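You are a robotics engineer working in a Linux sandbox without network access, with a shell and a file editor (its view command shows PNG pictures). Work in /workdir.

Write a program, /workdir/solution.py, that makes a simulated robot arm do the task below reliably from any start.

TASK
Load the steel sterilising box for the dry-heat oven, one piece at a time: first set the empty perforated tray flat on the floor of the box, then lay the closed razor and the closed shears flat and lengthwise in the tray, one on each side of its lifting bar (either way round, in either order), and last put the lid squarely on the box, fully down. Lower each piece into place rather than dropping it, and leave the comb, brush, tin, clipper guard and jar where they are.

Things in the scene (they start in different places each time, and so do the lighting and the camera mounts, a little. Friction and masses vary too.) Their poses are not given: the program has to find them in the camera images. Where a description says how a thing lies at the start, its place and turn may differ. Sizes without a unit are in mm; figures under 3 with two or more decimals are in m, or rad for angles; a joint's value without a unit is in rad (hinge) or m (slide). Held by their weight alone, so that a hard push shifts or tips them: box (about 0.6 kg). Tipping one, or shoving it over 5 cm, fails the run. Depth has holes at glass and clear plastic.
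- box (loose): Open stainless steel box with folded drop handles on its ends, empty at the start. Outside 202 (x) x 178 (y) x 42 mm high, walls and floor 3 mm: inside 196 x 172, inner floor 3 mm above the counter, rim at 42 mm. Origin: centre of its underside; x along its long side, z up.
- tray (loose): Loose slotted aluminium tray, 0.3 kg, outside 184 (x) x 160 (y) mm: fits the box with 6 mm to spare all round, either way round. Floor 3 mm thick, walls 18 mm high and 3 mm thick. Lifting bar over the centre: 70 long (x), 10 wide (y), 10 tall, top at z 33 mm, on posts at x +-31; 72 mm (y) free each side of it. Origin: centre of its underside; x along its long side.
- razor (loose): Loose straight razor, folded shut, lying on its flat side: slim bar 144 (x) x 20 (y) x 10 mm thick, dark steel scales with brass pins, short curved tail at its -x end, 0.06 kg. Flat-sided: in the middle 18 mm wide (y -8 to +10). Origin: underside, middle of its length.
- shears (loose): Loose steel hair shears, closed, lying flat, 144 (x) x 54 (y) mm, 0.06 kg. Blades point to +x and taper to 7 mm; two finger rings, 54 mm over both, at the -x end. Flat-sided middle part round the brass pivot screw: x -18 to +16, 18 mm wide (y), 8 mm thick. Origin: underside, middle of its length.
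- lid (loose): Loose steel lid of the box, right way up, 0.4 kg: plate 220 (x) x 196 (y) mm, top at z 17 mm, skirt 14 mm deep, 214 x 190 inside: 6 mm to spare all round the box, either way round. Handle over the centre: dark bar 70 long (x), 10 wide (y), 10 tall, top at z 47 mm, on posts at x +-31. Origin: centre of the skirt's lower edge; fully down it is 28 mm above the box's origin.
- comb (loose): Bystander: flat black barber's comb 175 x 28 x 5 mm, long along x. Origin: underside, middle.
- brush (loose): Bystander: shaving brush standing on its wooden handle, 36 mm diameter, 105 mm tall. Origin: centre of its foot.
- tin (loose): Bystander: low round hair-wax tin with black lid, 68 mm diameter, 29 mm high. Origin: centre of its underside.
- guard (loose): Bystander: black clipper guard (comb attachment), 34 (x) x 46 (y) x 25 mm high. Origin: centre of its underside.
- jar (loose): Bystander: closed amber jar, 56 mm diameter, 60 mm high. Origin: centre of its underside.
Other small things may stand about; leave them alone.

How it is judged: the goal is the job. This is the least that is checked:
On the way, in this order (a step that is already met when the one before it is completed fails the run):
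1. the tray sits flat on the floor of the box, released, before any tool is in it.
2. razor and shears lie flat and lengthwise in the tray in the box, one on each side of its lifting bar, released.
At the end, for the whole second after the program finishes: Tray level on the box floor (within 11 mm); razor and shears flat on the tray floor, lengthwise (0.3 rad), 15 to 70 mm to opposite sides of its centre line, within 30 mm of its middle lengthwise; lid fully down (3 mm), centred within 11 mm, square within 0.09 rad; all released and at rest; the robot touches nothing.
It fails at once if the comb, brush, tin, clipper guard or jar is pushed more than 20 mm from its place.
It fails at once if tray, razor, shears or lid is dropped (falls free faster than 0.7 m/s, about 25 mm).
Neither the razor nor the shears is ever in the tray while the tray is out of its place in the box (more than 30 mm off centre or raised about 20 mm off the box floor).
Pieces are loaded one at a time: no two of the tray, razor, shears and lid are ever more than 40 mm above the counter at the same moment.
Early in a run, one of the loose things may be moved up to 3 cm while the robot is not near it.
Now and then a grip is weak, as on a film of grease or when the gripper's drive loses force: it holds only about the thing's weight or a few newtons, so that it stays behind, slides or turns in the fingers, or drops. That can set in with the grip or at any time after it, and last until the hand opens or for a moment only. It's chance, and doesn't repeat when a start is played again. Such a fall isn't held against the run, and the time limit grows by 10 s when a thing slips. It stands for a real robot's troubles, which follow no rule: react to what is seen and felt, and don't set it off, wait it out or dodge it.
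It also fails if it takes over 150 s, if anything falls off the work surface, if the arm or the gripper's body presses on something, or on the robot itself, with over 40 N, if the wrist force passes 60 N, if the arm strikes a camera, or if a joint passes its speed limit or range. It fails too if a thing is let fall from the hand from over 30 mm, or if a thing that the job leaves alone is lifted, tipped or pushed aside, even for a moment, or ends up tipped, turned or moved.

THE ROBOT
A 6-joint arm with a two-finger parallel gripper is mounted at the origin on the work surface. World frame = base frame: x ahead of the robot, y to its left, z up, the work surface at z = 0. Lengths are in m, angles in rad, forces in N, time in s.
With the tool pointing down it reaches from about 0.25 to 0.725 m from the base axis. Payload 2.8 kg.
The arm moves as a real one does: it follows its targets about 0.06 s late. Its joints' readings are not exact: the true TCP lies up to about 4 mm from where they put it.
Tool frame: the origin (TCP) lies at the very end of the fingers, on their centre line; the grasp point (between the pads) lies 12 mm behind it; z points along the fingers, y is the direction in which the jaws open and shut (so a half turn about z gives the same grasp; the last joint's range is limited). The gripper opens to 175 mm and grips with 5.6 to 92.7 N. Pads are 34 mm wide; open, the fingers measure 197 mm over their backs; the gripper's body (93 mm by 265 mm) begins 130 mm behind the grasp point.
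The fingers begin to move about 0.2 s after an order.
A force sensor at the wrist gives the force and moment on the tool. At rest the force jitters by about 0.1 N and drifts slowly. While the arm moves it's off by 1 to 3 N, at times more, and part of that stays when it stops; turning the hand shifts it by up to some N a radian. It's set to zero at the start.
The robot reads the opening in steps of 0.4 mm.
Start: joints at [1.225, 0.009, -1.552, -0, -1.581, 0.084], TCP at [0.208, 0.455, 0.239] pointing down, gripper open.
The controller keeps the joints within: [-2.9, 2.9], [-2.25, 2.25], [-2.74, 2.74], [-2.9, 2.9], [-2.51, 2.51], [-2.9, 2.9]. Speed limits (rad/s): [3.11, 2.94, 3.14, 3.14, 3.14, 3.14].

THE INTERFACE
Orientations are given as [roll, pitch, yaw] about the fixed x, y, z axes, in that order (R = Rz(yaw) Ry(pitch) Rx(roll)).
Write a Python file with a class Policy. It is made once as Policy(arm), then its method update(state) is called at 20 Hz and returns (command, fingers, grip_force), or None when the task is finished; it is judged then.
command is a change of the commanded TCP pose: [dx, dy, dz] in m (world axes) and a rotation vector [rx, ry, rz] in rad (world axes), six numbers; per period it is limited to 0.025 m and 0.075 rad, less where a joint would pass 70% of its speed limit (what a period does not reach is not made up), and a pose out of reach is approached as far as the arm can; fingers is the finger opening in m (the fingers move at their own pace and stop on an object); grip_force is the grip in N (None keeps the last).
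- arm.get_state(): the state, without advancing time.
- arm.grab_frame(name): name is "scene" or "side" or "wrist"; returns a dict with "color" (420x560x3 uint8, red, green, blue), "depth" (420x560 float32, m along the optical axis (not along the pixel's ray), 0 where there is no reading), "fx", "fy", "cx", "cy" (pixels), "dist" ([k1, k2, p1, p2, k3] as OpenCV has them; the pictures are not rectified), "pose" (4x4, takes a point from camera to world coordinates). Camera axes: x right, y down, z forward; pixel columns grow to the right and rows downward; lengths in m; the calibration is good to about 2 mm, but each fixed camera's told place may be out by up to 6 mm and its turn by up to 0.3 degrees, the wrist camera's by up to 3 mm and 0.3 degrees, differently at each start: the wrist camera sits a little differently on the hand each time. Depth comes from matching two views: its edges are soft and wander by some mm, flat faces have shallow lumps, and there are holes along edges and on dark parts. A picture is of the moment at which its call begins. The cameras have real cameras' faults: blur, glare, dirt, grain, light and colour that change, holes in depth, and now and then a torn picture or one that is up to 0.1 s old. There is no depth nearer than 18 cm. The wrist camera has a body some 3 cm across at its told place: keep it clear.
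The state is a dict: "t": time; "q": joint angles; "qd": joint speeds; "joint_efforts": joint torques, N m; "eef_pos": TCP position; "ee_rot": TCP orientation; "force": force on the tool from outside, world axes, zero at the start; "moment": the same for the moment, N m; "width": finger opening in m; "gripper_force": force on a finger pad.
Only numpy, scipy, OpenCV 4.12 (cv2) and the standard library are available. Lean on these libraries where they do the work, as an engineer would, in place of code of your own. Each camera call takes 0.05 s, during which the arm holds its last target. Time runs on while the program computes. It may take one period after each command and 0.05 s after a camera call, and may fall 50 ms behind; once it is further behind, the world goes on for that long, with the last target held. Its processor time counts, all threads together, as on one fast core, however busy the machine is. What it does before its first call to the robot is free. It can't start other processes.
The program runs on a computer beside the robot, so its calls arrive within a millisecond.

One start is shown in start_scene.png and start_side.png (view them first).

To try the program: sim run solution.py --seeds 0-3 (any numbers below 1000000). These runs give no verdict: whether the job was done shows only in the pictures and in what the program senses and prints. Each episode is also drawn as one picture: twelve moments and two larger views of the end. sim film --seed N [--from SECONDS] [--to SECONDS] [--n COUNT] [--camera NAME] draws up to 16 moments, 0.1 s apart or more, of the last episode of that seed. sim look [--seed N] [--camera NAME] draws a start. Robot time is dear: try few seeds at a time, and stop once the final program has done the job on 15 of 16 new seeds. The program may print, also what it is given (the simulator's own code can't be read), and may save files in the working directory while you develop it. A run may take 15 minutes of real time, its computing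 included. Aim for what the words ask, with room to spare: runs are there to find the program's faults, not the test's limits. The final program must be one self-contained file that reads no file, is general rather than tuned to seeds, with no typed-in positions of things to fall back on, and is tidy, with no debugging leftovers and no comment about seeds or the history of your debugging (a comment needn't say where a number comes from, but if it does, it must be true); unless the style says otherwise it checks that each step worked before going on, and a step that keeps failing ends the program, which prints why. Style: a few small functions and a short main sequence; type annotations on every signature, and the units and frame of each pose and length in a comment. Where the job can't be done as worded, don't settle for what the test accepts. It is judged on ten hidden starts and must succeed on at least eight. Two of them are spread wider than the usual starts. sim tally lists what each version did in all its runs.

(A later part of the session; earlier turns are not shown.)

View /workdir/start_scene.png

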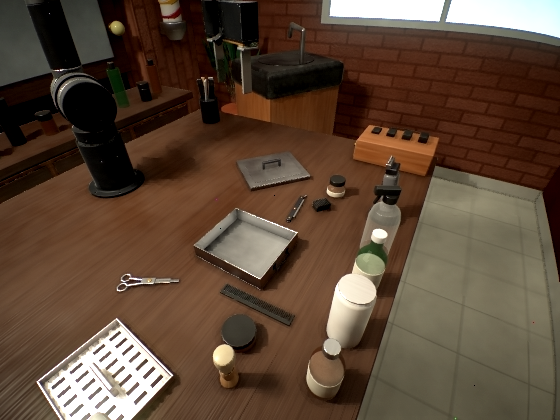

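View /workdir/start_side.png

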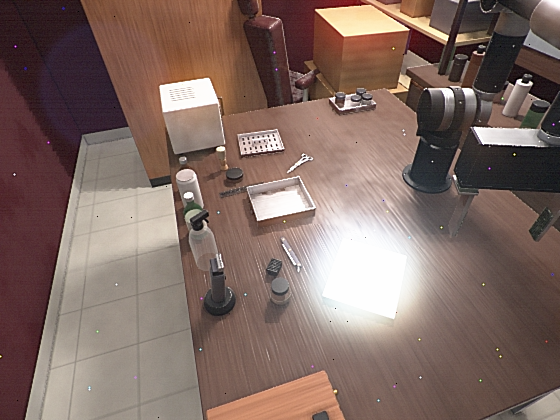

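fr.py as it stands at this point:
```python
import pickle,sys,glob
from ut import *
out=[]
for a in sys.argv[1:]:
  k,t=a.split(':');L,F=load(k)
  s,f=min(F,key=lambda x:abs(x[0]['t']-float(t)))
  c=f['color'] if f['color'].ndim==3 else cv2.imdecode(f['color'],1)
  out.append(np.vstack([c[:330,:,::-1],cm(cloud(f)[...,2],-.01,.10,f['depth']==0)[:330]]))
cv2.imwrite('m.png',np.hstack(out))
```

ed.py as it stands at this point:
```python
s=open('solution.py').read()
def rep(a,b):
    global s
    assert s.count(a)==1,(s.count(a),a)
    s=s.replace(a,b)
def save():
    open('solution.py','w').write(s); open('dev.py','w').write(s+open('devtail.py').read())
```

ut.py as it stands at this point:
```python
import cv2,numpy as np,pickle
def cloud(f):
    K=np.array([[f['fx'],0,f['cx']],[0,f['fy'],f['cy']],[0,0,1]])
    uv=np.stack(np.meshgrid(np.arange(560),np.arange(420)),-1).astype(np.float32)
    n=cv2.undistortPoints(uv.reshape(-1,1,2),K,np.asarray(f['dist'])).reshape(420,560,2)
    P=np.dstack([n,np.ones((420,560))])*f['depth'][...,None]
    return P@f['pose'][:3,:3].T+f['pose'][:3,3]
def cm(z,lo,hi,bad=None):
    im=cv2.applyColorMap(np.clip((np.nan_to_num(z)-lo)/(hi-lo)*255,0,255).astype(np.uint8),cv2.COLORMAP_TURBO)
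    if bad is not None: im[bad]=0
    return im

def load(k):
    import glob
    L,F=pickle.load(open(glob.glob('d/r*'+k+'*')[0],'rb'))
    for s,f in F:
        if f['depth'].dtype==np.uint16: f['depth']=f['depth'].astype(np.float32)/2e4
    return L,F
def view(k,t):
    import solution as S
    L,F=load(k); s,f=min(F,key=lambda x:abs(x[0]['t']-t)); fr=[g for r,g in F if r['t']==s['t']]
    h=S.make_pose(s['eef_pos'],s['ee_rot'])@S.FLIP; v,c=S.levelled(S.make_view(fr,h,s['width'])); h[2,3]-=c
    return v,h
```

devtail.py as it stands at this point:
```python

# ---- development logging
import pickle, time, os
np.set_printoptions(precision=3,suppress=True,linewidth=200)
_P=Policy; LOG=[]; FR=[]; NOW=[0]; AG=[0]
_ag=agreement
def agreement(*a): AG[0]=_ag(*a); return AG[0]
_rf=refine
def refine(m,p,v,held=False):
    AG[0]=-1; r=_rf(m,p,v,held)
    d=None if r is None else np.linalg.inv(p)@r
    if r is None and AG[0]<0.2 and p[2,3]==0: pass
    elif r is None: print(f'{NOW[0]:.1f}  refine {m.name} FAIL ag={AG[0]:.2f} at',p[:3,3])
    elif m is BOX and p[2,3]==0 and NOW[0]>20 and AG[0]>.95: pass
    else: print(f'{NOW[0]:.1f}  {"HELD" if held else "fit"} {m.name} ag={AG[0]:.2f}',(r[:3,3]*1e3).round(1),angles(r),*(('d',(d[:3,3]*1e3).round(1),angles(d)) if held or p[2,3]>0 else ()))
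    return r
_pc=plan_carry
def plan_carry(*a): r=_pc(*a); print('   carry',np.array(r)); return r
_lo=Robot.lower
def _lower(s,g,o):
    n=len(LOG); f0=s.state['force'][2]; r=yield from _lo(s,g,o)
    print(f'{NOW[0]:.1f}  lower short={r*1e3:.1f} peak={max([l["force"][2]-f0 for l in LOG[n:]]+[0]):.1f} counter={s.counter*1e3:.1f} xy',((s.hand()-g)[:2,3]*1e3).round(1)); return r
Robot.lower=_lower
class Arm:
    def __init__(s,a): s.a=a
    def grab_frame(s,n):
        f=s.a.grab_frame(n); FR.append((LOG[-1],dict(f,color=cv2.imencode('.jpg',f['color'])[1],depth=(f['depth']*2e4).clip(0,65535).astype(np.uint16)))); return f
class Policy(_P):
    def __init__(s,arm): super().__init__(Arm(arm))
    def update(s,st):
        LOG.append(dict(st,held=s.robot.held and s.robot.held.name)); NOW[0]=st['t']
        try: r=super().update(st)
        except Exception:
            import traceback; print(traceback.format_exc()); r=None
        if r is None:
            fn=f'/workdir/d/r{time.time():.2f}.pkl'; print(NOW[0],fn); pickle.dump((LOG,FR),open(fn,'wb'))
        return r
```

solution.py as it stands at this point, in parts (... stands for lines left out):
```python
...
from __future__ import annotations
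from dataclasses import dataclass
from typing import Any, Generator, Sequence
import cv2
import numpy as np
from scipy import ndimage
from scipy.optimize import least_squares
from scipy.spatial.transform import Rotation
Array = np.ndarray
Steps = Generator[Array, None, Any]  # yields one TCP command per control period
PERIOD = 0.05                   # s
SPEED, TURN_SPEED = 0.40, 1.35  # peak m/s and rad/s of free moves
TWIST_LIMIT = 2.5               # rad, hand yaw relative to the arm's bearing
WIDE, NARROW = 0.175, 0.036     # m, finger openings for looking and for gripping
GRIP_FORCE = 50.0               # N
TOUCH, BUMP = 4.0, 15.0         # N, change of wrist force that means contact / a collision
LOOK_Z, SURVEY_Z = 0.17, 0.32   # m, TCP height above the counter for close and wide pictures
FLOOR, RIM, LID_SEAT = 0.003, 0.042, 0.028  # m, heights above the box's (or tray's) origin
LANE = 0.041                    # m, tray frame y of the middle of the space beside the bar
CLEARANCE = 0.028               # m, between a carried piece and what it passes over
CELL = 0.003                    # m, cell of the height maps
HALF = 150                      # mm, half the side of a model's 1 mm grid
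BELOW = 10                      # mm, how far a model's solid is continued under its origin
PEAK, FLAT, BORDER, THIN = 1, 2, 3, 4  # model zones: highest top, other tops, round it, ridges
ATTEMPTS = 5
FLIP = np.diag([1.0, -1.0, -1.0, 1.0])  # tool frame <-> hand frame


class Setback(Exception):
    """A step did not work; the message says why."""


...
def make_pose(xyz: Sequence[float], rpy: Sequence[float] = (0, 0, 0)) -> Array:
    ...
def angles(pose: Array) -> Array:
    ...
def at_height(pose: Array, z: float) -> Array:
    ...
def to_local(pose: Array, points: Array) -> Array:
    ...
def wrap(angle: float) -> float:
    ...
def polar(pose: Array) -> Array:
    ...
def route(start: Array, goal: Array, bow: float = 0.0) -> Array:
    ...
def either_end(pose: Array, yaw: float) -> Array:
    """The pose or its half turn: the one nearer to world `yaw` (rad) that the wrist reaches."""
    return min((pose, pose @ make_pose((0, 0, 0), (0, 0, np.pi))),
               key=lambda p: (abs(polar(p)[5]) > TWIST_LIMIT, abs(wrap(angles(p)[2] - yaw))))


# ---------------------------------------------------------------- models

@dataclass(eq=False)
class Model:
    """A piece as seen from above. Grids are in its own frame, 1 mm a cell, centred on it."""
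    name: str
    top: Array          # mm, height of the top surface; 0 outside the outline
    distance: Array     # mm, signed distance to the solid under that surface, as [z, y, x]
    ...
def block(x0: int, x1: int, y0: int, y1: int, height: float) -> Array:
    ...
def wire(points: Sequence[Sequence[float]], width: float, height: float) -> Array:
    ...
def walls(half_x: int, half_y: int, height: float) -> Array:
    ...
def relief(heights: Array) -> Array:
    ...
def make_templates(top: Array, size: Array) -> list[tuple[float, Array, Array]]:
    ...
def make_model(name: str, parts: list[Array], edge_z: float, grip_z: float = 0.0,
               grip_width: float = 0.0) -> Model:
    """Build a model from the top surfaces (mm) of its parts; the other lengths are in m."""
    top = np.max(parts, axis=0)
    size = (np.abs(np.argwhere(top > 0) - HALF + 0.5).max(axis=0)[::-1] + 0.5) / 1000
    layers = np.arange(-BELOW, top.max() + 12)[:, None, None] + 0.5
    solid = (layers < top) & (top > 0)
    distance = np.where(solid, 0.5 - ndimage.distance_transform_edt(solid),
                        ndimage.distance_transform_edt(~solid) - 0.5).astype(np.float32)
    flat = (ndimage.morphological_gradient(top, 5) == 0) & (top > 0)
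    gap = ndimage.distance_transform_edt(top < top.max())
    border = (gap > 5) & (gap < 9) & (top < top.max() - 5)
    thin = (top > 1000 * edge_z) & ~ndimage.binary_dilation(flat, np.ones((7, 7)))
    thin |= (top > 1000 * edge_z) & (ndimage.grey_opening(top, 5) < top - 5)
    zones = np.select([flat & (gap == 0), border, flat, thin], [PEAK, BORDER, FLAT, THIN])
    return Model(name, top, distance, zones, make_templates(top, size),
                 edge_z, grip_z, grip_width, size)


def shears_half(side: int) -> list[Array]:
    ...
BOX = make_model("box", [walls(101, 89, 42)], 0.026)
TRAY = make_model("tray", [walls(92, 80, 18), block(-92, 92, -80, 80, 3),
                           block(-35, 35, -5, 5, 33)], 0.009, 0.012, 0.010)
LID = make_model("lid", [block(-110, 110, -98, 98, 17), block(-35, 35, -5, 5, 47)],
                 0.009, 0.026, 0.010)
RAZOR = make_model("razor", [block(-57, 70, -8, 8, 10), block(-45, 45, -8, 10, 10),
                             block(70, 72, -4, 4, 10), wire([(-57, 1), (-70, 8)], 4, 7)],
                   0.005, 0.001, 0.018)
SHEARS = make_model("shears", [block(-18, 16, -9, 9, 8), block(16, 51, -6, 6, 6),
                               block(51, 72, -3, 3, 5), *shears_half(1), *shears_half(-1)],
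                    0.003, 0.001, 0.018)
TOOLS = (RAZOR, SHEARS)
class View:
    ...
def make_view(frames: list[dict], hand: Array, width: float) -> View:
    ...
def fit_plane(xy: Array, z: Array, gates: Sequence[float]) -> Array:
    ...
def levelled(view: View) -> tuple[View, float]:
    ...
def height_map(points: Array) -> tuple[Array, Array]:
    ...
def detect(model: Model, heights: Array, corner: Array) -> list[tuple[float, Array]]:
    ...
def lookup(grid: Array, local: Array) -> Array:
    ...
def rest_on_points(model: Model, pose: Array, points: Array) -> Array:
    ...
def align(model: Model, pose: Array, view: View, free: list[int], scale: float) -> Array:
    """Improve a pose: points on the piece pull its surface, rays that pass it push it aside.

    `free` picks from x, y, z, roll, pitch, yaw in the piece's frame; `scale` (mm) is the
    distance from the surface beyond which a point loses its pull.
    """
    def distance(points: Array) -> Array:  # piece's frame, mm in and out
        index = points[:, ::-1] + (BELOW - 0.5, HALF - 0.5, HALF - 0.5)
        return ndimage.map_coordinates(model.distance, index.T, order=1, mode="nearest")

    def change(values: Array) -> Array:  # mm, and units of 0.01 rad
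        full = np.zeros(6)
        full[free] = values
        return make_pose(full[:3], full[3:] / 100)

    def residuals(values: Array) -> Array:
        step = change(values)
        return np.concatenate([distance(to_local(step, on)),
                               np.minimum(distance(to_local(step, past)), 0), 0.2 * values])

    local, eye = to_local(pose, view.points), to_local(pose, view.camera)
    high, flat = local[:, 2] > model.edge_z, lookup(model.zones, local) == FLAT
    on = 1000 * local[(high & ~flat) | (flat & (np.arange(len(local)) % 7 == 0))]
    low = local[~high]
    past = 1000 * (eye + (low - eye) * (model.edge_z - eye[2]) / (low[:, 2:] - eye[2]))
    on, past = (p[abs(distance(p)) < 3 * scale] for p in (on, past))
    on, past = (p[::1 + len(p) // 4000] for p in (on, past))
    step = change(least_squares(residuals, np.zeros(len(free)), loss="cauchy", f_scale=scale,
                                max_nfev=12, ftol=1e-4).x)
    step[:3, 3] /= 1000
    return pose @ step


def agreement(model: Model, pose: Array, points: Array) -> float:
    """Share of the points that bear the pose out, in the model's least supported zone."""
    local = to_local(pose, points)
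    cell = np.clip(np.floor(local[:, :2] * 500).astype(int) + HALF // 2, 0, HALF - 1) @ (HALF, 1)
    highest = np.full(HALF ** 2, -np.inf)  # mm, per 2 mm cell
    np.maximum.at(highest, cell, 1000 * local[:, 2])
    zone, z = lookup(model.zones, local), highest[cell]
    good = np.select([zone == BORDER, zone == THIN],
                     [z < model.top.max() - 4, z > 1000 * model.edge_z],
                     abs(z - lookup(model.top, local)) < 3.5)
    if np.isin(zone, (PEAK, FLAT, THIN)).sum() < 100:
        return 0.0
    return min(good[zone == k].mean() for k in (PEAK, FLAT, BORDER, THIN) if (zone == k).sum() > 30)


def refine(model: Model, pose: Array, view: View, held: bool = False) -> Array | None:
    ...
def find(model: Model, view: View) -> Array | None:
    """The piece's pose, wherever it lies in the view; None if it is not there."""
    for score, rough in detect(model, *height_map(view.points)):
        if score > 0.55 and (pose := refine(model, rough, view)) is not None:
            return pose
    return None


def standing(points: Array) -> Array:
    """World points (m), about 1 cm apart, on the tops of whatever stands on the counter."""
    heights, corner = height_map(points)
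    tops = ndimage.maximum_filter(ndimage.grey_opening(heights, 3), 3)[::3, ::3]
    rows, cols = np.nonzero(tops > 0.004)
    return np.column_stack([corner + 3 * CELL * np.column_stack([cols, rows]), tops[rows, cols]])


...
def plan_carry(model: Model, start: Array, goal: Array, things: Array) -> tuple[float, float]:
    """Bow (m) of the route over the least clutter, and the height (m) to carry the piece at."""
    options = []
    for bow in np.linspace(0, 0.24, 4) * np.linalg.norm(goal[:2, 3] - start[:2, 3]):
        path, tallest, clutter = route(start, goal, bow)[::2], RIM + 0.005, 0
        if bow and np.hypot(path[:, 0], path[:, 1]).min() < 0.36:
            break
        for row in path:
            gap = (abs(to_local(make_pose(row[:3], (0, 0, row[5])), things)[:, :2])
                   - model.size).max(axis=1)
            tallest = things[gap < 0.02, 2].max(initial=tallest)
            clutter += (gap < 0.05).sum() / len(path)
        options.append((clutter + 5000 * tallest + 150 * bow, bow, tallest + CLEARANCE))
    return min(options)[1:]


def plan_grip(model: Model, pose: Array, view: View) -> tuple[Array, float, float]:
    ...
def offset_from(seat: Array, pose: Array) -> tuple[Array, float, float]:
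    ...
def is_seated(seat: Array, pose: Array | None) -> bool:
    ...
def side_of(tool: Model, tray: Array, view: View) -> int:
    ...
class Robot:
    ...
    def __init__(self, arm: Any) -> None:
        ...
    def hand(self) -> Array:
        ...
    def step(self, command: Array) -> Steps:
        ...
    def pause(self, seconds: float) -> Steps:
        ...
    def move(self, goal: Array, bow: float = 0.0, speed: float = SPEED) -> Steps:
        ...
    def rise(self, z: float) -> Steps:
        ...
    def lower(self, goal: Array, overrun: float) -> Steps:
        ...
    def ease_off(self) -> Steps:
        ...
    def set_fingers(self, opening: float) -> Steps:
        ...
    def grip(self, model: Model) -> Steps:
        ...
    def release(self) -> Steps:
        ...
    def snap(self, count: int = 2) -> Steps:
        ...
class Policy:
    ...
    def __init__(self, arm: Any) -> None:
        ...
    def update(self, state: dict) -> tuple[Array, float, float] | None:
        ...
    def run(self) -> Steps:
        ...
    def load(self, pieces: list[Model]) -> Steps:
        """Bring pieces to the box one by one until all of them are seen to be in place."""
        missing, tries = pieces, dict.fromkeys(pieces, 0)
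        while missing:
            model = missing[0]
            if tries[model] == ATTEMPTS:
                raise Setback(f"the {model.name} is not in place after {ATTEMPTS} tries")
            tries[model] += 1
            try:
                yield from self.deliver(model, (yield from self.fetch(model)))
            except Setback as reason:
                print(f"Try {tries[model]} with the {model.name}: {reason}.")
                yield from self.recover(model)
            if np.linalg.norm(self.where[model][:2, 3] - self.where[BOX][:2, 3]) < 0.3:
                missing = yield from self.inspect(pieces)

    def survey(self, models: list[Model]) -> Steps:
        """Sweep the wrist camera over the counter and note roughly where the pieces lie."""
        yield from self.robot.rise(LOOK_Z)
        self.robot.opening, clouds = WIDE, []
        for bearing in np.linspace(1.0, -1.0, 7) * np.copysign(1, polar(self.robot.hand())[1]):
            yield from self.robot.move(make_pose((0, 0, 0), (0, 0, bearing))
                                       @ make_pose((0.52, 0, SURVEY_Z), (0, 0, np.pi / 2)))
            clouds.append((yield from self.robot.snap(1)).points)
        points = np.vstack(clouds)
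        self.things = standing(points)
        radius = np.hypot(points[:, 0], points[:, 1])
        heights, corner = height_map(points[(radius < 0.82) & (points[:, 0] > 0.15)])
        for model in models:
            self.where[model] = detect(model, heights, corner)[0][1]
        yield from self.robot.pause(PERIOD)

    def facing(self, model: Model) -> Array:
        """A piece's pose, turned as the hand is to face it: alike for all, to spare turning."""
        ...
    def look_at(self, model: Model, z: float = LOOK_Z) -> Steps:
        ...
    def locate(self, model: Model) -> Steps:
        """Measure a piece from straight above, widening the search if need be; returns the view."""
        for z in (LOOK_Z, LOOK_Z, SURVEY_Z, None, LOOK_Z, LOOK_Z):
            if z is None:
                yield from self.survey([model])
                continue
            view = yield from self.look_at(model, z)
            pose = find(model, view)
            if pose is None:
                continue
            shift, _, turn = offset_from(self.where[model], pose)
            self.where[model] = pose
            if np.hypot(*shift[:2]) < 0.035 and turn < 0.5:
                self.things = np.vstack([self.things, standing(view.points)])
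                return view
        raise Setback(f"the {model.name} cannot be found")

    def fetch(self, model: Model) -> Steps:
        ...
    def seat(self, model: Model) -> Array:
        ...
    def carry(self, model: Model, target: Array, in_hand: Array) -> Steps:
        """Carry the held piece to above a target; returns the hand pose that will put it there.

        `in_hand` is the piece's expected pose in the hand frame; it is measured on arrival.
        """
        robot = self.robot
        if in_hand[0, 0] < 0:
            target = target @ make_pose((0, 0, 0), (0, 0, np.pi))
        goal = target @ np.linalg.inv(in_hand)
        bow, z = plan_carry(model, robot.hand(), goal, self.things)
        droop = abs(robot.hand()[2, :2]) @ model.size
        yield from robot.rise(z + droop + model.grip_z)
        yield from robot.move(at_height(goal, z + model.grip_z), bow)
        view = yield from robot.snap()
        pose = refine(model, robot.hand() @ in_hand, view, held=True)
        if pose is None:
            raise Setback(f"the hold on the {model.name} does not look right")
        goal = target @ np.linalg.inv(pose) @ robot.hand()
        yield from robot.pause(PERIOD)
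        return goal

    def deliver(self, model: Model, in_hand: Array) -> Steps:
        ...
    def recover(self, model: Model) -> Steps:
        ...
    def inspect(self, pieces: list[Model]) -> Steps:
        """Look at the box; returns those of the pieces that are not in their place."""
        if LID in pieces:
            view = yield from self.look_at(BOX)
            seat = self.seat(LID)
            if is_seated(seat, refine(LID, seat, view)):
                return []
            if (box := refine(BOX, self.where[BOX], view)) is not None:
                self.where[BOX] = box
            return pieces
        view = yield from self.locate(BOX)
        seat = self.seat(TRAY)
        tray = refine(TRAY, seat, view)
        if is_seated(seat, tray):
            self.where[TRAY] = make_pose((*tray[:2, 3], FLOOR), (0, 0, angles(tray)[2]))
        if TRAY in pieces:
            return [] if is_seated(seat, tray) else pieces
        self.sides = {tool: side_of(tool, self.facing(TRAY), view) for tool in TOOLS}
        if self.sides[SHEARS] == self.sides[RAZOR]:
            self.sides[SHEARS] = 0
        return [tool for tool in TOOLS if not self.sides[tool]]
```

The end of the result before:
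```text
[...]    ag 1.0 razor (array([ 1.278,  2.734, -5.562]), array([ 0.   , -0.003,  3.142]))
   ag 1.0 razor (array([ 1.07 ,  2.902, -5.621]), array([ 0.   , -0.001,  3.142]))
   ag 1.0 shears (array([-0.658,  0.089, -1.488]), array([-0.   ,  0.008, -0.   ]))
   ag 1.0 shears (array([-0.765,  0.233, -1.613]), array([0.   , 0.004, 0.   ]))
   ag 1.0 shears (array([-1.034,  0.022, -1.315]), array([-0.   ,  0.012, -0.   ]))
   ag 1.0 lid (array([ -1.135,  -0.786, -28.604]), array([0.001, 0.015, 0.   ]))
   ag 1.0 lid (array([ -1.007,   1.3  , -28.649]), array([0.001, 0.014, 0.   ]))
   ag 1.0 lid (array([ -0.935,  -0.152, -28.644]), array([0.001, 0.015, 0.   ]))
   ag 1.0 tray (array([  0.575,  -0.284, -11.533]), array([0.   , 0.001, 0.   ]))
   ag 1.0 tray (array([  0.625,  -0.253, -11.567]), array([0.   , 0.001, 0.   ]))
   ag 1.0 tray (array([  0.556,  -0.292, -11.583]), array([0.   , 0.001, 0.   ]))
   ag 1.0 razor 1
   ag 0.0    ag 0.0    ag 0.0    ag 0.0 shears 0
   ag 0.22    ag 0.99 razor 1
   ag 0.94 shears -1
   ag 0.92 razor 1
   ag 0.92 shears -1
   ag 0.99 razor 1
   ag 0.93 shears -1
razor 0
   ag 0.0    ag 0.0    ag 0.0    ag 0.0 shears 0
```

```bash
cd /workdir; sim run dev.py --seeds 6-9 | grep -v "carry \[0.* 0.075\]"
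```

```text
seed 6: ran (93.99 s, 7.69 s of it while the program computed)
  peaks (forces smoothed over 0.04 s; joint_speed as a share of its limit): {'wrist_N': 10.71, 'joint_speed': 0.58}
  printed:
    14.7  fit box ag=1.00 [631.8  33.9   0. ] [ 0.     0.    -0.041]
    16.9  fit tray ag=0.99 [442.  323.7   0. ] [-0.     0.     1.309]
    20.6  lower short=1.0 peak=0.2 counter=1.1 xy [-0.3  0.3]
    Try 1 with the tray: the tray slipped from the fingers.
    24.0  fit tray ag=0.99 [440.4 323.1   0. ] [-0.    -0.001  1.309]
    27.7  lower short=1.0 peak=0.3 counter=1.1 xy [-0.1  0.1]
    30.8  HELD tray ag=1.00 [630.8  32.2  74.2] [ 0.003  0.005 -0.041] d [ 0.1 -0.5  0.1] [0.003 0.003 0.   ]
    34.0  lower short=0.2 peak=8.3 counter=1.6 xy [-0.   0.2]
    36.7  fit tray ag=0.99 [629.8  33.9   3. ] [ 0.     0.001 -0.042] d [-2.1 -0.1  0. ] [ 0.     0.001 -0.   ]
    38.6  fit razor ag=1.00 [ 581.5 -225.4   -0.1] [-0.     0.001 -2.338]
    42.2  lower short=-2.2 peak=8.6 counter=1.5 xy [0.1 0.4]
    45.3  HELD razor ag=1.00 [630.   77.2  74.9] [-0.003  0.003  3.099] d [ 0.2 -2.1  1.6] [0.    0.005 0.   ]
    48.4  lower short=0.1 peak=10.7 counter=1.6 xy [0.  0.4]
    51.1  fit tray ag=0.88 [629.9  33.7   3. ] [-0.    0.   -0.04] d [-2.  -0.2 -0. ] [-0.     0.     0.002]
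    51.1  fit razor ag=0.99 [630.8  73.8   6.1] [-0.     0.001  3.082]
    54.0  fit shears ag=0.94 [610.1 231.4  -0. ] [ 0.    -0.001  1.732]
    57.6  lower short=-2.7 peak=12.2 counter=2.0 xy [ 0.1 -0.3]
    Try 1 with the shears: the shears slipped from the fingers.
    62.1  fit tray ag=0.88 [629.9  33.9   3. ] [-0.     0.    -0.043] d [-1.9 -0.1  0. ] [-0.     0.    -0.002]
    62.1  fit razor ag=0.99 [630.1  74.    6. ] [-0.     0.003  3.084]
    65.0  fit shears ag=0.95 [609.2 230.7   0.1] [ 0.    -0.003  1.74 ]
    68.6  lower short=-2.7 peak=11.2 counter=1.9 xy [ 0.1 -0.5]
    72.0  HELD shears ag=1.00 [625.2  -6.4  76.8] [0.002 0.001 3.1  ] d [ 1.6 -0.   2.7] [ 0.    -0.001 -0.   ]
    75.0  lower short=0.7 peak=6.5 counter=1.6 xy [ 0.  -0.2]
    77.7  fit tray ag=0.78 [629.7  33.7   3.1] [-0.002  0.001 -0.042] d [-2.1 -0.2  0.1] [-0.002  0.001 -0.   ]
    77.7  fit razor ag=0.99 [630.4  74.    6. ] [-0.    -0.001  3.081]
    77.7  fit shears ag=0.94 [625.7  -9.2   6. ] [0.    0.001 3.109]
    80.7  fit lid ag=0.99 [ 467.4 -395.7    0.9] [-0.    -0.001  2.45 ]
    84.3  lower short=0.9 peak=0.9 counter=1.2 xy [-0.3 -0.3]
    87.7  HELD lid ag=1.00 [630.4  34.4  74.7] [ 0.    -0.007  3.102] d [0.1 1.1 0.2] [ 0.    -0.005 -0.   ]
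    89.9  lower short=1.0 peak=7.0 counter=1.5 xy [0.  0.5]
    92.5  fit lid ag=1.00 [631.5  33.9  28.9] [-0.001  0.001 -0.04 ] d [-0.3  0.1  0.9] [-0.001  0.001  0.002]
    The box is loaded and closed.
    92.475 /workdir/d/r1799217755.05.pkl
seed 7: ran (81.43 s, 6.38 s of it while the program computed)
  peaks (forces smoothed over 0.04 s; joint_speed as a share of its limit): {'wrist_N': 16.44, 'joint_speed': 0.45}
  printed:
    15.9  fit box ag=1.00 [401.8 360.1   0. ] [0.    0.    0.014]
    18.3  fit tray ag=0.99 [511.2 -72.8   0.1] [ 0.001 -0.001  2.81 ]
    21.9  lower short=0.9 peak=0.2 counter=-0.6 xy [-0.1 -0.4]
    25.2  HELD tray ag=1.00 [402.  361.1  74.7] [-0.001 -0.002 -3.126] d [-1.  -0.7  0.3] [-0.002 -0.002  0.   ]
    28.5  lower short=0.2 peak=15.5 counter=-0.3 xy [ 0.3 -0.3]
    31.2  fit tray ag=0.99 [400.7 358.    3. ] [-0.001  0.001  0.014] d [-1.3 -2.   0. ] [-0.001  0.001 -0.   ]
    34.8  fit razor ag=1.00 [ 559.9 -291.2   -0.1] [ 0.     0.    -2.612]
    38.2  lower short=-0.6 peak=8.7 counter=-0.1 xy [0.1 0.4]
    42.9  HELD razor ag=1.00 [399.3 403.5  73.2] [-0.002  0.004 -3.126] d [-1.2 -3.6  0.1] [-0.     0.007  0.   ]
    46.0  lower short=-0.1 peak=8.4 counter=-0.1 xy [ 0.5 -0.2]
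    48.7  fit tray ag=0.89 [400.7 358.    3. ] [-0.001  0.001  0.014] d [-1.3 -2.1  0. ] [-0.001  0.001 -0.   ]
    48.7  fit razor ag=0.96 [400.6 396.2   5.8] [-0.     0.001 -3.138]
    51.1  fit shears ag=0.95 [475.1 179.6   0. ] [-0.    -0.001  0.379]
    54.5  lower short=-0.7 peak=17.0 counter=-0.7 xy [ 0.2 -0.7]
    57.1  HELD shears ag=1.00 [399.1 318.1  73.9] [-0.001  0.012  0.017] d [-0.2  1.4  0.5] [-0.     0.009  0.   ]
    60.2  lower short=0.5 peak=11.2 counter=-0.4 xy [0. 0.]
    62.9  fit tray ag=0.79 [400.5 358.    3.1] [-0.002  0.001  0.016] d [-1.5 -2.2  0.1] [-0.002  0.001  0.002]
    62.9  fit razor ag=0.88 [400.  396.3   5.9] [ 0.     0.001 -3.135]
    62.9  fit shears ag=0.95 [401.6 314.3   6.1] [-0.    -0.001  0.01 ]
    67.1  fit lid ag=1.00 [ 401.6 -380.1    0.9] [-0.    -0.001  2.02 ]
    70.7  lower short=0.8 peak=0.7 counter=-0.5 xy [0.  0.1]
    75.1  HELD lid ag=1.00 [400.8 360.6  74.9] [-0.    -0.009 -3.128] d [-0.2 -0.1  0.6] [-0.001 -0.007  0.   ]
    77.3  lower short=1.2 peak=8.1 counter=-0.3 xy [0.  0.1]
    79.9  fit lid ag=1.00 [401.7 359.6  28.9] [-0.     0.001  0.015] d [-0.2 -0.5  0.9] [-0.     0.001  0.001]
    The box is loaded and closed.
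    79.9083 /workdir/d/r1799217736.89.pkl
seed 8: ran (83.31 s, 6.61 s of it while the program computed)
  peaks (forces smoothed over 0.04 s; joint_speed as a share of its limit): {'wrist_N': 11.93, 'joint_speed': 0.58}
  printed:
    16.6  fit box ag=1.00 [421.  467.9   0. ] [0.   0.   3.04]
    20.6  fit tray ag=0.95 [ 567.4 -323.7    0.1] [-0.    -0.001  2.445]
    24.2  lower short=0.7 peak=0.7 counter=-1.6 xy [-0.1 -0.1]
    28.9  HELD tray ag=1.00 [420.8 468.7  74.9] [ 0.    -0.005  3.041] d [-1.1 -0.7  1.1] [-0.001 -0.003  0.   ]
    32.1  lower short=0.6 peak=11.1 counter=-1.1 xy [-0.1  0.1]
    34.8  fit tray ag=0.96 [419.6 465.3   3.1] [-0.     0.    -0.103] d [-1.1 -2.7  0.1] [-0.     0.    -0.001]
    37.0  fit razor ag=0.99 [536.5 206.9  -0.1] [-0.     0.001 -2.005]
    40.3  lower short=0.9 peak=8.3 counter=-1.8 xy [ 0.1 -0.6]
    43.5  HELD razor ag=1.00 [423.1 509.6  72.1] [-0.003 -0.     3.041] d [-1.1 -3.4 -1. ] [0.    0.002 0.   ]
    46.5  lower short=0.3 peak=5.2 counter=-0.9 xy [-0.3  0.4]
    49.2  fit tray ag=0.88 [419.7 465.4   3.1] [ 0.     0.001 -0.102] d [-1.  -2.6  0.1] [ 0.     0.001 -0.002]
    49.2  fit razor ag=0.97 [423.1 503.7   6. ] [-0.     0.002  3.018]
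    53.4  fit shears ag=0.93 [ 599.4 -197.1   -0. ] [ 0.    -0.     2.589]
    56.6  lower short=0.9 peak=13.8 counter=-1.7 xy [-0.3 -0.4]
    60.9  HELD shears ag=1.00 [415.  426.5  73. ] [ 0.001 -0.013  3.041] d [-1.  -1.3  0.4] [-0.    -0.009 -0.   ]
    63.9  lower short=1.0 peak=12.8 counter=-1.1 xy [0. 0.]
    66.6  fit tray ag=0.78 [419.8 465.5   3.1] [-0.     0.001 -0.104] d [-0.8 -2.4  0.1] [-0.     0.001 -0.002]
    66.6  fit razor ag=0.89 [423.  503.3   6. ] [-0.     0.002  3.027]
    66.6  fit shears ag=0.94 [414.8 421.6   6.2] [ 0.    -0.     3.047]
    69.9  fit lid ag=1.00 [562.4  -5.1   1. ] [-0.001  0.001  0.071]
    73.4  lower short=0.9 peak=0.6 counter=-2.1 xy [-0.   0.3]
    76.9  HELD lid ag=1.00 [419.1 468.4  75.2] [ 0.003  0.008 -0.099] d [0.  0.4 1.2] [0.004 0.007 0.   ]
    79.2  lower short=1.5 peak=7.6 counter=-1.1 xy [ 0.1 -0. ]
    81.8  fit lid ag=1.00 [420.6 466.3  29. ] [-0.     0.001 -0.103] d [-0.1 -1.5  1. ] [-0.     0.001 -0.001]
    The box is loaded and closed.
    81.75 /workdir/d/r1799217736.81.pkl
seed 9: ran (79.88 s, 6.42 s of it while the program computed)
  peaks (forces smoothed over 0.04 s; joint_speed as a share of its limit): {'wrist_N': 12.84, 'joint_speed': 0.6}
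  printed:
    13.6  fit box ag=1.00 [ 577.4 -328.3    0. ] [0.    0.    0.142]
    16.1  fit tray ag=0.99 [523.   66.4   0. ] [ 0.001 -0.001  1.751]
    19.8  lower short=0.9 peak=0.3 counter=-0.2 xy [ 0.  -0.3]
    23.2  HELD tray ag=1.00 [ 575.4 -329.4   73.7] [ 0.002  0.006 -2.999] d [ 1.5  1.4 -0.1] [0.001 0.006 0.   ]
    26.5  lower short=0.2 peak=6.9 counter=0.3 xy [0. 0.]
    29.2  fit tray ag=0.99 [ 576.1 -327.9    3. ] [-0.     0.001  0.141] d [-1.1  0.4  0. ] [-0.     0.001 -0.004]
    31.6  fit razor ag=0.95 [ 413.4 -299.5   -0.1] [-0.     0.001  1.551]
    35.0  lower short=-1.2 peak=9.8 counter=-0.0 xy [0.  0.1]
    38.4  HELD razor ag=1.00 [ 567.7 -289.6   73.3] [ 0.002 -0.008  0.142] d [-2.1 -3.3 -0. ] [-0.    -0.006 -0.   ]
    41.5  lower short=0.2 peak=10.7 counter=0.3 xy [0.1 0.1]
    44.2  fit tray ag=0.88 [ 576.1 -327.8    3.1] [-0.     0.     0.141] d [-1.1  0.5  0.1] [-0.     0.    -0.004]
    44.2  refine razor FAIL ag=0.21 at [ 0.583 -0.281  0.   ]
    44.2  fit razor ag=0.98 [ 570.2 -285.9    5.9] [-0.    -0.     0.128]
    48.2  fit shears ag=0.95 [418.4 307.8   0. ] [ 0.    -0.001  1.277]
    51.5  lower short=-0.8 peak=10.0 counter=-0.5 xy [-0.2  0. ]
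    56.0  HELD shears ag=1.00 [ 579.3 -370.6   73.8] [0.002 0.011 0.139] d [-1.1 -0.8  0.5] [-0.     0.009  0.   ]
    59.1  lower short=0.6 peak=9.0 counter=0.6 xy [-0.2 -0.5]
    61.8  fit tray ag=0.79 [ 576.1 -327.9    3.1] [-0.003  0.001  0.142] d [-1.1  0.3  0.1] [-0.003  0.001 -0.003]
    61.8  fit razor ag=0.96 [ 569.9 -286.     5.9] [-0.    -0.002  0.133]
    61.8  fit shears ag=0.93 [ 581.6 -369.1    6. ] [0.    0.001 0.144]
    65.6  fit lid ag=1.00 [608.7 348.8   0.9] [-0.001  0.001  1.269]
    69.2  lower short=0.6 peak=0.9 counter=0.3 xy [-0.3  0.5]
    73.4  HELD lid ag=1.00 [ 574.9 -328.1   75.2] [0.001 0.007 0.146] d [-1.3  0.4  0.7] [-0.     0.006 -0.   ]
    75.7  lower short=1.2 peak=7.7 counter=0.4 xy [-0.1 -0.2]
    78.3  fit lid ag=1.00 [ 577.  -329.9   28.9] [0.    0.001 0.145] d [-0.5 -1.8  0.9] [ 0.     0.001 -0.001]
    The box is loaded and closed.
    78.3167 /workdir/d/r1799217735.11.pkl
seed 6 drawn, picture: /workdir/pics/film_13_6.png
seed 7 drawn, picture: /workdir/pics/film_13_7.png
seed 8 drawn, picture: /workdir/pics/film_13_8.png
seed 9 drawn, picture: /workdir/pics/film_13_9.png
4 run
```

```bash
cd /workdir; cat > inj.py <<'E'

_P2=Policy
class Policy(_P2):
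    def __init__(s,arm): super().__init__(arm); s.todo=dict(INJ); s.n=0
    def update(s,st):
        r=super().update(st); h=s.robot.held
        if h and h.name in s.todo and np.linalg.norm(st['eef_pos'][:2]+(0.25*r[0][:2]/PERIOD if r else 0)-s.where[BOX][:2,3])<s.todo[h.name] and st['eef_pos'][2]>.06:
            del s.todo[h.name]; s.n=5; print(st['t'],'INJECT',h.name)
        if s.n and r: s.n-=1; r=(r[0],0.03,r[2])
        return r
E
mk(){ (cat solution.py devtail.py; echo "INJ=$2"; cat inj.py) > $1; }
mk i1.py "dict(tray=.09,razor=.10)"; sim run i1.py --seeds 9 | grep -v "carry \[0.* 0.075\]"
```

```text
seed 9: ran (43.64 s, 4.59 s of it while the program computed)
  peaks (forces smoothed over 0.04 s; joint_speed as a share of its limit): {'wrist_N': 5.7, 'joint_speed': 0.6}
  printed:
    13.5  fit box ag=1.00 [ 577.4 -328.2    0. ] [0.    0.    0.144]
    16.0  fit tray ag=0.99 [523.1  66.5   0. ] [ 0.001 -0.     1.748]
    19.6  lower short=0.9 peak=0.0 counter=-0.1 xy [ 0.  -0.4]
    22.0083 INJECT tray
    Try 1 with the tray: the tray slipped from the fingers.
    25.2  refine box FAIL ag=0.47 at [ 0.579 -0.33   0.   ]
    25.9  refine box FAIL ag=0.49 at [ 0.577 -0.33   0.   ]
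    27.4  refine box FAIL ag=0.53 at [ 0.579 -0.329  0.   ]
    41.2  refine box FAIL ag=0.49 at [ 0.577 -0.332  0.   ]
    42.0  refine box FAIL ag=0.49 at [ 0.577 -0.331  0.   ]
    Giving up: the box cannot be found.
    41.9833 /workdir/d/r1799217825.49.pkl
seed 9 drawn, picture: /workdir/pics/film_14_9.png
1 run
```

```bash
cd /workdir; python3 fr.py 825.49:25.1 825.49:27.4
```

View /workdir/m.png

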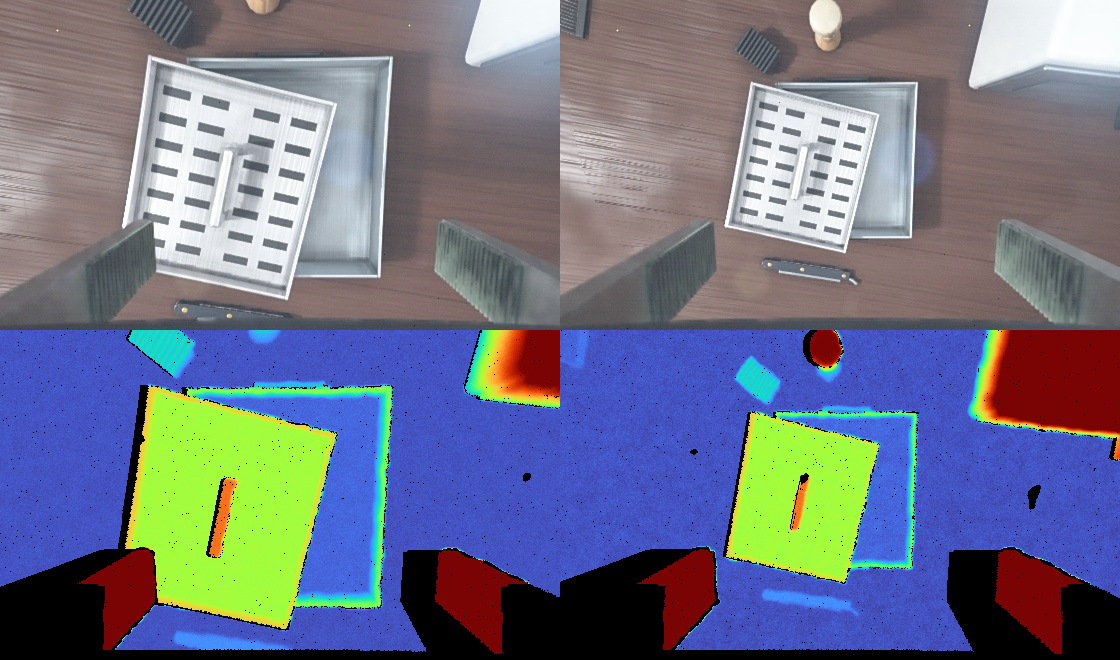

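```bash
cd /workdir; python3 - <<'E'
from ed import *
rep("(PEAK, FLAT, THIN)).sum() < 100","(PEAK, FLAT, THIN)).sum() < 250")
a=s.index("def refine(");b=s.index("def standing(")
rep(s[a:b],'''def refine(model: Model, pose: Array, view: View, held: bool = False) -> tuple[float, Array]:
    """Fit a piece exactly, starting from a rough pose; returns the agreement and the pose."""
    near = (abs(to_local(pose, view.points)[:, :2]) < model.size + 0.04).all(axis=1)
    if model is BOX:  # leave out whatever lies on its rim
        near &= view.points[:, 2] < RIM + 0.002
    view = View(view.points[near], view.camera)
    free = ([0, 1, 2, 4] if held else [0, 1, 5] if model is BOX
            else [0, 1, 2, 4, 5] if model in TOOLS else [0, 1, 2, 3, 4, 5])
    own = view.points[view.points[:, 2] > pose[2, 3] - CLEARANCE] if held else view.points
    pose = rest_on_points(model, pose, own)
    for scale in (3.0, 1.5, 1.0):
        pose = align(model, pose, view, free, scale)
    return agreement(model, pose, own) if pose[2, 3] > -0.002 else 0.0, pose


def confirm(model: Model, expected: Array, view: View, held: bool = False) -> Array | None:
    """The exact pose of a piece that should be near a known one; None if it is not there."""
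    share, pose = refine(model, expected, view, held)
    return pose if share > FAIR else None


def find(model: Model, view: View) -> Array | None:
    """The piece's pose, wherever it lies in the view; None if it is not there."""
    best_share, best = FAIR, None
    for score, rough in detect(model, *height_map(view.points)):
        if score < 0.55 or best_share > SURE:
            break
        share, pose = refine(model, rough, view)
        if share > best_share:
            best_share, best = share, pose
    return best


''')
rep("ATTEMPTS = 5\n","FAIR, SURE = 0.7, 0.87          # share of points that must bear out a fit / that ends a search\nATTEMPTS = 5\n")
rep('''        for model in models:
            self.where[model] = detect(model, heights, corner)[0][1]
''','''        for model in models:
            places = [pose for _, pose in detect(model, heights, corner)]
            if model in self.where:  # searched for there in vain: prefer another place
                places.sort(key=lambda pose: distance(pose, self.where[model]) < 0.05)
            self.where[model] = places[0]
''')
rep('''def wrap(''','''def distance(first: Array, second: Array) -> float:
    """Horizontal distance (m) between two poses."""
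    return float(np.linalg.norm(first[:2, 3] - second[:2, 3]))


def wrap(''')
rep("np.linalg.norm(goal[:2, 3] - start[:2, 3])","distance(start, goal)")
rep("np.linalg.norm(self.where[model][:2, 3] - self.where[BOX][:2, 3])","distance(self.where[model], self.where[BOX])")
rep("def distance(points: Array) -> Array:","def gap(points: Array) -> Array:")
rep('''np.concatenate([distance(to_local(step, on)),
                               np.minimum(distance(to_local(step, past)), 0), 0.2 * values])''','''np.concatenate([gap(to_local(step, on)), np.minimum(gap(to_local(step, past)), 0),
                               0.2 * values])''')
rep("p[abs(distance(p))","p[abs(gap(p))")
rep("    distance: Array     # mm","    field: Array        # mm")
rep("model.distance,","model.field,")
rep('''    distance = np.where(solid, 0.5 - ndimage.distance_transform_edt(solid),
                        ndimage''','''    field = np.where(solid, 0.5 - ndimage.distance_transform_edt(solid),
                     ndimage''')
rep("Model(name, top, distance,","Model(name, top, field,")
a=s.index("        for z in (LOOK_Z, LOOK_Z, SURVEY_Z");b=s.index('''        raise Setback(f"the {model.name} cannot be found")''')
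rep(s[a:b],'''        misses = 0
        for _ in range(7):
            if misses == 3:
                yield from self.survey([model])
            view = yield from self.look_at(model, (LOOK_Z, LOOK_Z + 0.06, SURVEY_Z)[misses % 3])
            pose = find(model, view)
            if pose is None:
                misses += 1
                continue
            centred = distance(self.where[model], pose) < 0.035
            turn = offset_from(self.where[model], pose)[2]
            self.where[model], misses = pose, 0
            if centred and turn < 0.5:
                self.things = np.vstack([self.things, standing(view.points)])
                return view
''')
rep("pose = refine(model, robot.hand() @ in_hand","pose = confirm(model, robot.hand() @ in_hand")
a=s.index("        if LID in pieces:");b=s.index("        if is_seated(seat, tray):")
rep(s[a:b],'''        view = yield from self.look_at(BOX)
        if LID in pieces and is_seated(self.seat(LID), confirm(LID, self.seat(LID), view)):
            return []
        box = confirm(BOX, self.where[BOX], view)
        box = find(BOX, view) if box is None else box
        if box is not None:  # else a fallen piece hides it
            self.where[BOX] = box
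        if LID in pieces:
            return pieces
        seat = self.seat(TRAY)
        tray = confirm(TRAY, seat, view)
''')
save()
s2=open('devtail.py').read()
a=s2.index("def refine");b=s2.index("_pc=")
s2=s2[:a]+'''def refine(m,p,v,held=False):
    q,r=_rf(m,p,v,held); d=np.linalg.inv(p)@r
    if q<.3 and p[2,3]==0 and m is not BOX or (m is BOX and NOW[0]>20 and q>.95 and np.linalg.norm(d[:2,3])<.001): return q,r
    print(f'{NOW[0]:.1f}  {"HELD" if held else "fit"} {m.name} ag={q:.2f}',(r[:3,3]*1e3).round(1),angles(r),*(('d',(d[:3,3]*1e3).round(1),angles(d)) if held or p[2,3]>0 else ()))
    return q,r
'''+s2[b:]
open('devtail.py','w').write(s2);save()
E
cat > t5.py <<'E'
from ut import *
from solution import *
import glob,sys
from multiprocessing import Pool
np.set_printoptions(precision=3,suppress=True)
def job(k):
    L,F=load(k); res={m.name:[] for m in (BOX,TRAY,LID,RAZOR,SHEARS)}
    for t in sorted({s['t'] for s,f in F if not s['held']}):
        v,h=view(k,t); hm=height_map(v.points)
        for m in (BOX,TRAY,LID,RAZOR,SHEARS):
            for sc,p in detect(m,*hm):
                if sc<.55: break
                q,r=refine(m,p,v)
                if q>.6: res[m.name].append((round(r[0,3],2),round(r[1,3],2),round(r[2,3]*1e3),round(sc,2),round(q,2),round(t)))
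    out=k+'\n'
    for n,r in res.items():
        g={}
        for x in r:
            key=next((c for c in g if np.hypot(c[0]-x[0],c[1]-x[1])<.025 and abs(c[2]-x[2])<3),x[:3]); g.setdefault(key,[]).append(x[3:])
        for c,x in g.items(): x=np.array(x); out+=f'  {n} {np.array(c)} n={len(x)} score {x[:,0].min()}-{x[:,0].max()} ag {x[:,1].min()}-{x[:,1].max()} t={x[:,2][:3]}\n'
    return out
cv2.setNumThreads(0)
with Pool(4) as P: print(''.join(P.map(job,sys.argv[1:])))
E
OMP_NUM_THREADS=1 python3 t5.py 755.05 736.89 736.81 735.11
```

```text
755.05
  box [0.63 0.03 0.  ] n=6 score 0.78-0.81 ag 0.97-1.0 t=[ 6. 15. 37.]
  tray [0.46 0.33 0.  ] n=4 score 0.9-0.95 ag 0.94-1.0 t=[ 3.  4. 17.]
  tray [0.63 0.03 3.  ] n=1 score 0.56-0.56 ag 0.96-0.96 t=[37.]
  lid [ 0.47 -0.4   1.  ] n=3 score 0.9-0.97 ag 0.96-0.99 t=[ 8.  9. 81.]
  lid [ 0.63  0.03 29.  ] n=1 score 0.9-0.9 ag 1.0-1.0 t=[92.]
  lid [ 0.6   0.03 29.  ] n=1 score 0.65-0.65 ag 0.63-0.63 t=[92.]
  razor [ 0.58 -0.23  0.  ] n=4 score 0.94-0.98 ag 0.68-1.0 t=[7. 7. 8.]
  razor [0.41 0.24 5.  ] n=3 score 0.78-0.82 ag 0.61-0.68 t=[17. 17. 24.]
  razor [0.63 0.07 6.  ] n=4 score 0.87-0.96 ag 0.95-1.0 t=[51. 54. 62.]
  razor [ 0.63 -0.01  2.  ] n=1 score 0.84-0.84 ag 0.77-0.77 t=[78.]
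  shears [0.61 0.23 0.  ] n=11 score 0.77-0.97 ag 0.64-0.99 t=[3. 3. 4.]
  shears [ 0.61 -0.2   1.  ] n=2 score 0.82-0.82 ag 0.76-0.76 t=[6. 6.]
  shears [ 0.63 -0.01  6.  ] n=1 score 0.88-0.88 ag 0.95-0.95 t=[78.]
736.89
  box [0.4  0.36 0.  ] n=8 score 0.61-0.84 ag 0.88-1.0 t=[2. 3. 4.]
  box [0.36 0.36 0.  ] n=3 score 0.56-0.58 ag 0.65-0.68 t=[31. 49. 63.]
  box [0.45 0.36 0.  ] n=1 score 0.57-0.57 ag 0.6-0.6 t=[63.]
  tray [ 0.51 -0.08  0.  ] n=3 score 0.93-0.95 ag 0.94-0.99 t=[ 6.  7. 18.]
  tray [0.4  0.36 3.  ] n=2 score 0.55-0.59 ag 0.84-0.99 t=[31. 49.]
  lid [ 0.4  -0.38  1.  ] n=3 score 0.95-0.97 ag 0.88-0.99 t=[ 8.  9. 67.]
  lid [ 0.4   0.36 29.  ] n=1 score 0.79-0.79 ag 1.0-1.0 t=[80.]
  razor [ 0.38  0.26 29.  ] n=1 score 0.77-0.77 ag 0.93-0.93 t=[2.]
  razor [ 0.56 -0.29  0.  ] n=6 score 0.97-0.99 ag 0.83-1.0 t=[7. 7. 8.]
  razor [ 0.52 -0.31  0.  ] n=2 score 0.81-0.83 ag 0.8-0.84 t=[18. 18.]
  razor [0.4 0.4 6. ] n=3 score 0.97-0.97 ag 0.98-0.99 t=[49. 51. 63.]
  razor [0.35 0.4  6.  ] n=2 score 0.82-0.82 ag 0.81-0.82 t=[51. 51.]
  razor [0.41 0.32 3.  ] n=1 score 0.84-0.84 ag 0.8-0.8 t=[63.]
  shears [0.48 0.18 0.  ] n=7 score 0.93-0.96 ag 0.85-0.94 t=[3. 4. 6.]
  shears [ 0.52  0.19 -1.  ] n=1 score 0.77-0.77 ag 0.78-0.78 t=[3.]
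  shears [0.4  0.31 6.  ] n=1 score 0.89-0.89 ag 0.95-0.95 t=[63.]
736.81
  box [0.42 0.46 0.  ] n=6 score 0.69-0.81 ag 0.93-1.0 t=[ 2.  3. 17.]
  box [0.42 0.42 0.  ] n=2 score 0.55-0.55 ag 0.64-0.64 t=[49. 67.]
  box [0.37 0.47 0.  ] n=2 score 0.55-0.56 ag 0.7-0.72 t=[49. 67.]
  tray [ 0.56 -0.33  0.  ] n=3 score 0.81-0.95 ag 0.91-0.96 t=[ 7.  8. 21.]
  lid [ 0.57 -0.01  1.  ] n=6 score 0.61-0.97 ag 0.66-1.0 t=[6. 7. 7.]
  lid [ 0.42  0.47 29.  ] n=1 score 0.79-0.79 ag 1.0-1.0 t=[82.]
  lid [ 0.39  0.47 29.  ] n=1 score 0.58-0.58 ag 0.69-0.69 t=[82.]
  razor [0.53 0.19 0.  ] n=6 score 0.9-0.99 ag 0.98-1.0 t=[3. 3. 4.]
  razor [ 0.62 -0.41  4.  ] n=1 score 0.88-0.88 ag 0.63-0.63 t=[8.]
  razor [ 0.65 -0.37  4.  ] n=1 score 0.88-0.88 ag 0.64-0.64 t=[8.]
  razor [ 0.39  0.39 30.  ] n=1 score 0.8-0.8 ag 0.82-0.82 t=[37.]
  razor [0.42 0.5  6.  ] n=2 score 0.96-0.97 ag 0.93-0.97 t=[49. 67.]
  razor [0.43 0.42 2.  ] n=2 score 0.85-0.86 ag 0.71-0.81 t=[67. 67.]
  shears [ 0.6 -0.2  0. ] n=6 score 0.84-0.95 ag 0.72-0.93 t=[6. 6. 7.]
  shears [0.41 0.42 6.  ] n=1 score 0.89-0.89 ag 0.95-0.95 t=[67.]
735.11
  box [ 0.58 -0.33  0.  ] n=7 score 0.64-0.82 ag 0.94-1.0 t=[ 7.  8. 14.]
  box [ 0.62 -0.32  0.  ] n=3 score 0.56-0.57 ag 0.61-0.62 t=[29. 44. 62.]
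  box [ 0.53 -0.33  0.  ] n=2 score 0.55-0.55 ag 0.64-0.67 t=[44. 62.]
  tray [0.52 0.07 0.  ] n=4 score 0.56-0.97 ag 0.89-0.99 t=[4. 6. 7.]
  lid [0.61 0.35 1.  ] n=4 score 0.55-0.95 ag 0.61-1.0 t=[ 4. 48. 48.]
  lid [ 0.58 -0.33 29.  ] n=1 score 0.91-0.91 ag 1.0-1.0 t=[78.]
  razor [ 0.52 -0.03  3.  ] n=1 score 0.86-0.86 ag 0.67-0.67 t=[4.]
  razor [ 0.41 -0.3  -1.  ] n=9 score 0.83-0.99 ag 0.98-1.0 t=[7. 7. 8.]
  razor [ 0.57 -0.29  6.  ] n=2 score 0.95-0.96 ag 0.88-0.9 t=[44. 62.]
  razor [ 0.61 -0.28  6.  ] n=1 score 0.75-0.75 ag 0.73-0.73 t=[44.]
  razor [ 0.58 -0.37  3.  ] n=2 score 0.85-0.85 ag 0.61-0.78 t=[62. 62.]
  shears [0.42 0.31 0.  ] n=4 score 0.92-0.94 ag 0.79-0.95 t=[2. 3. 4.]
  shears [ 0.41 -0.34  2.  ] n=2 score 0.74-0.77 ag 0.74-0.8 t=[ 8. 29.]
  shears [ 0.41 -0.25  2.  ] n=1 score 0.8-0.8 ag 0.67-0.67 t=[29.]
  shears [ 0.58 -0.37  6.  ] n=1 score 0.87-0.87 ag 0.95-0.95 t=[62.]
  shears [ 0.85  0.24 24.  ] n=1 score 0.78-0.78 ag 0.72-0.72 t=[66.]
```

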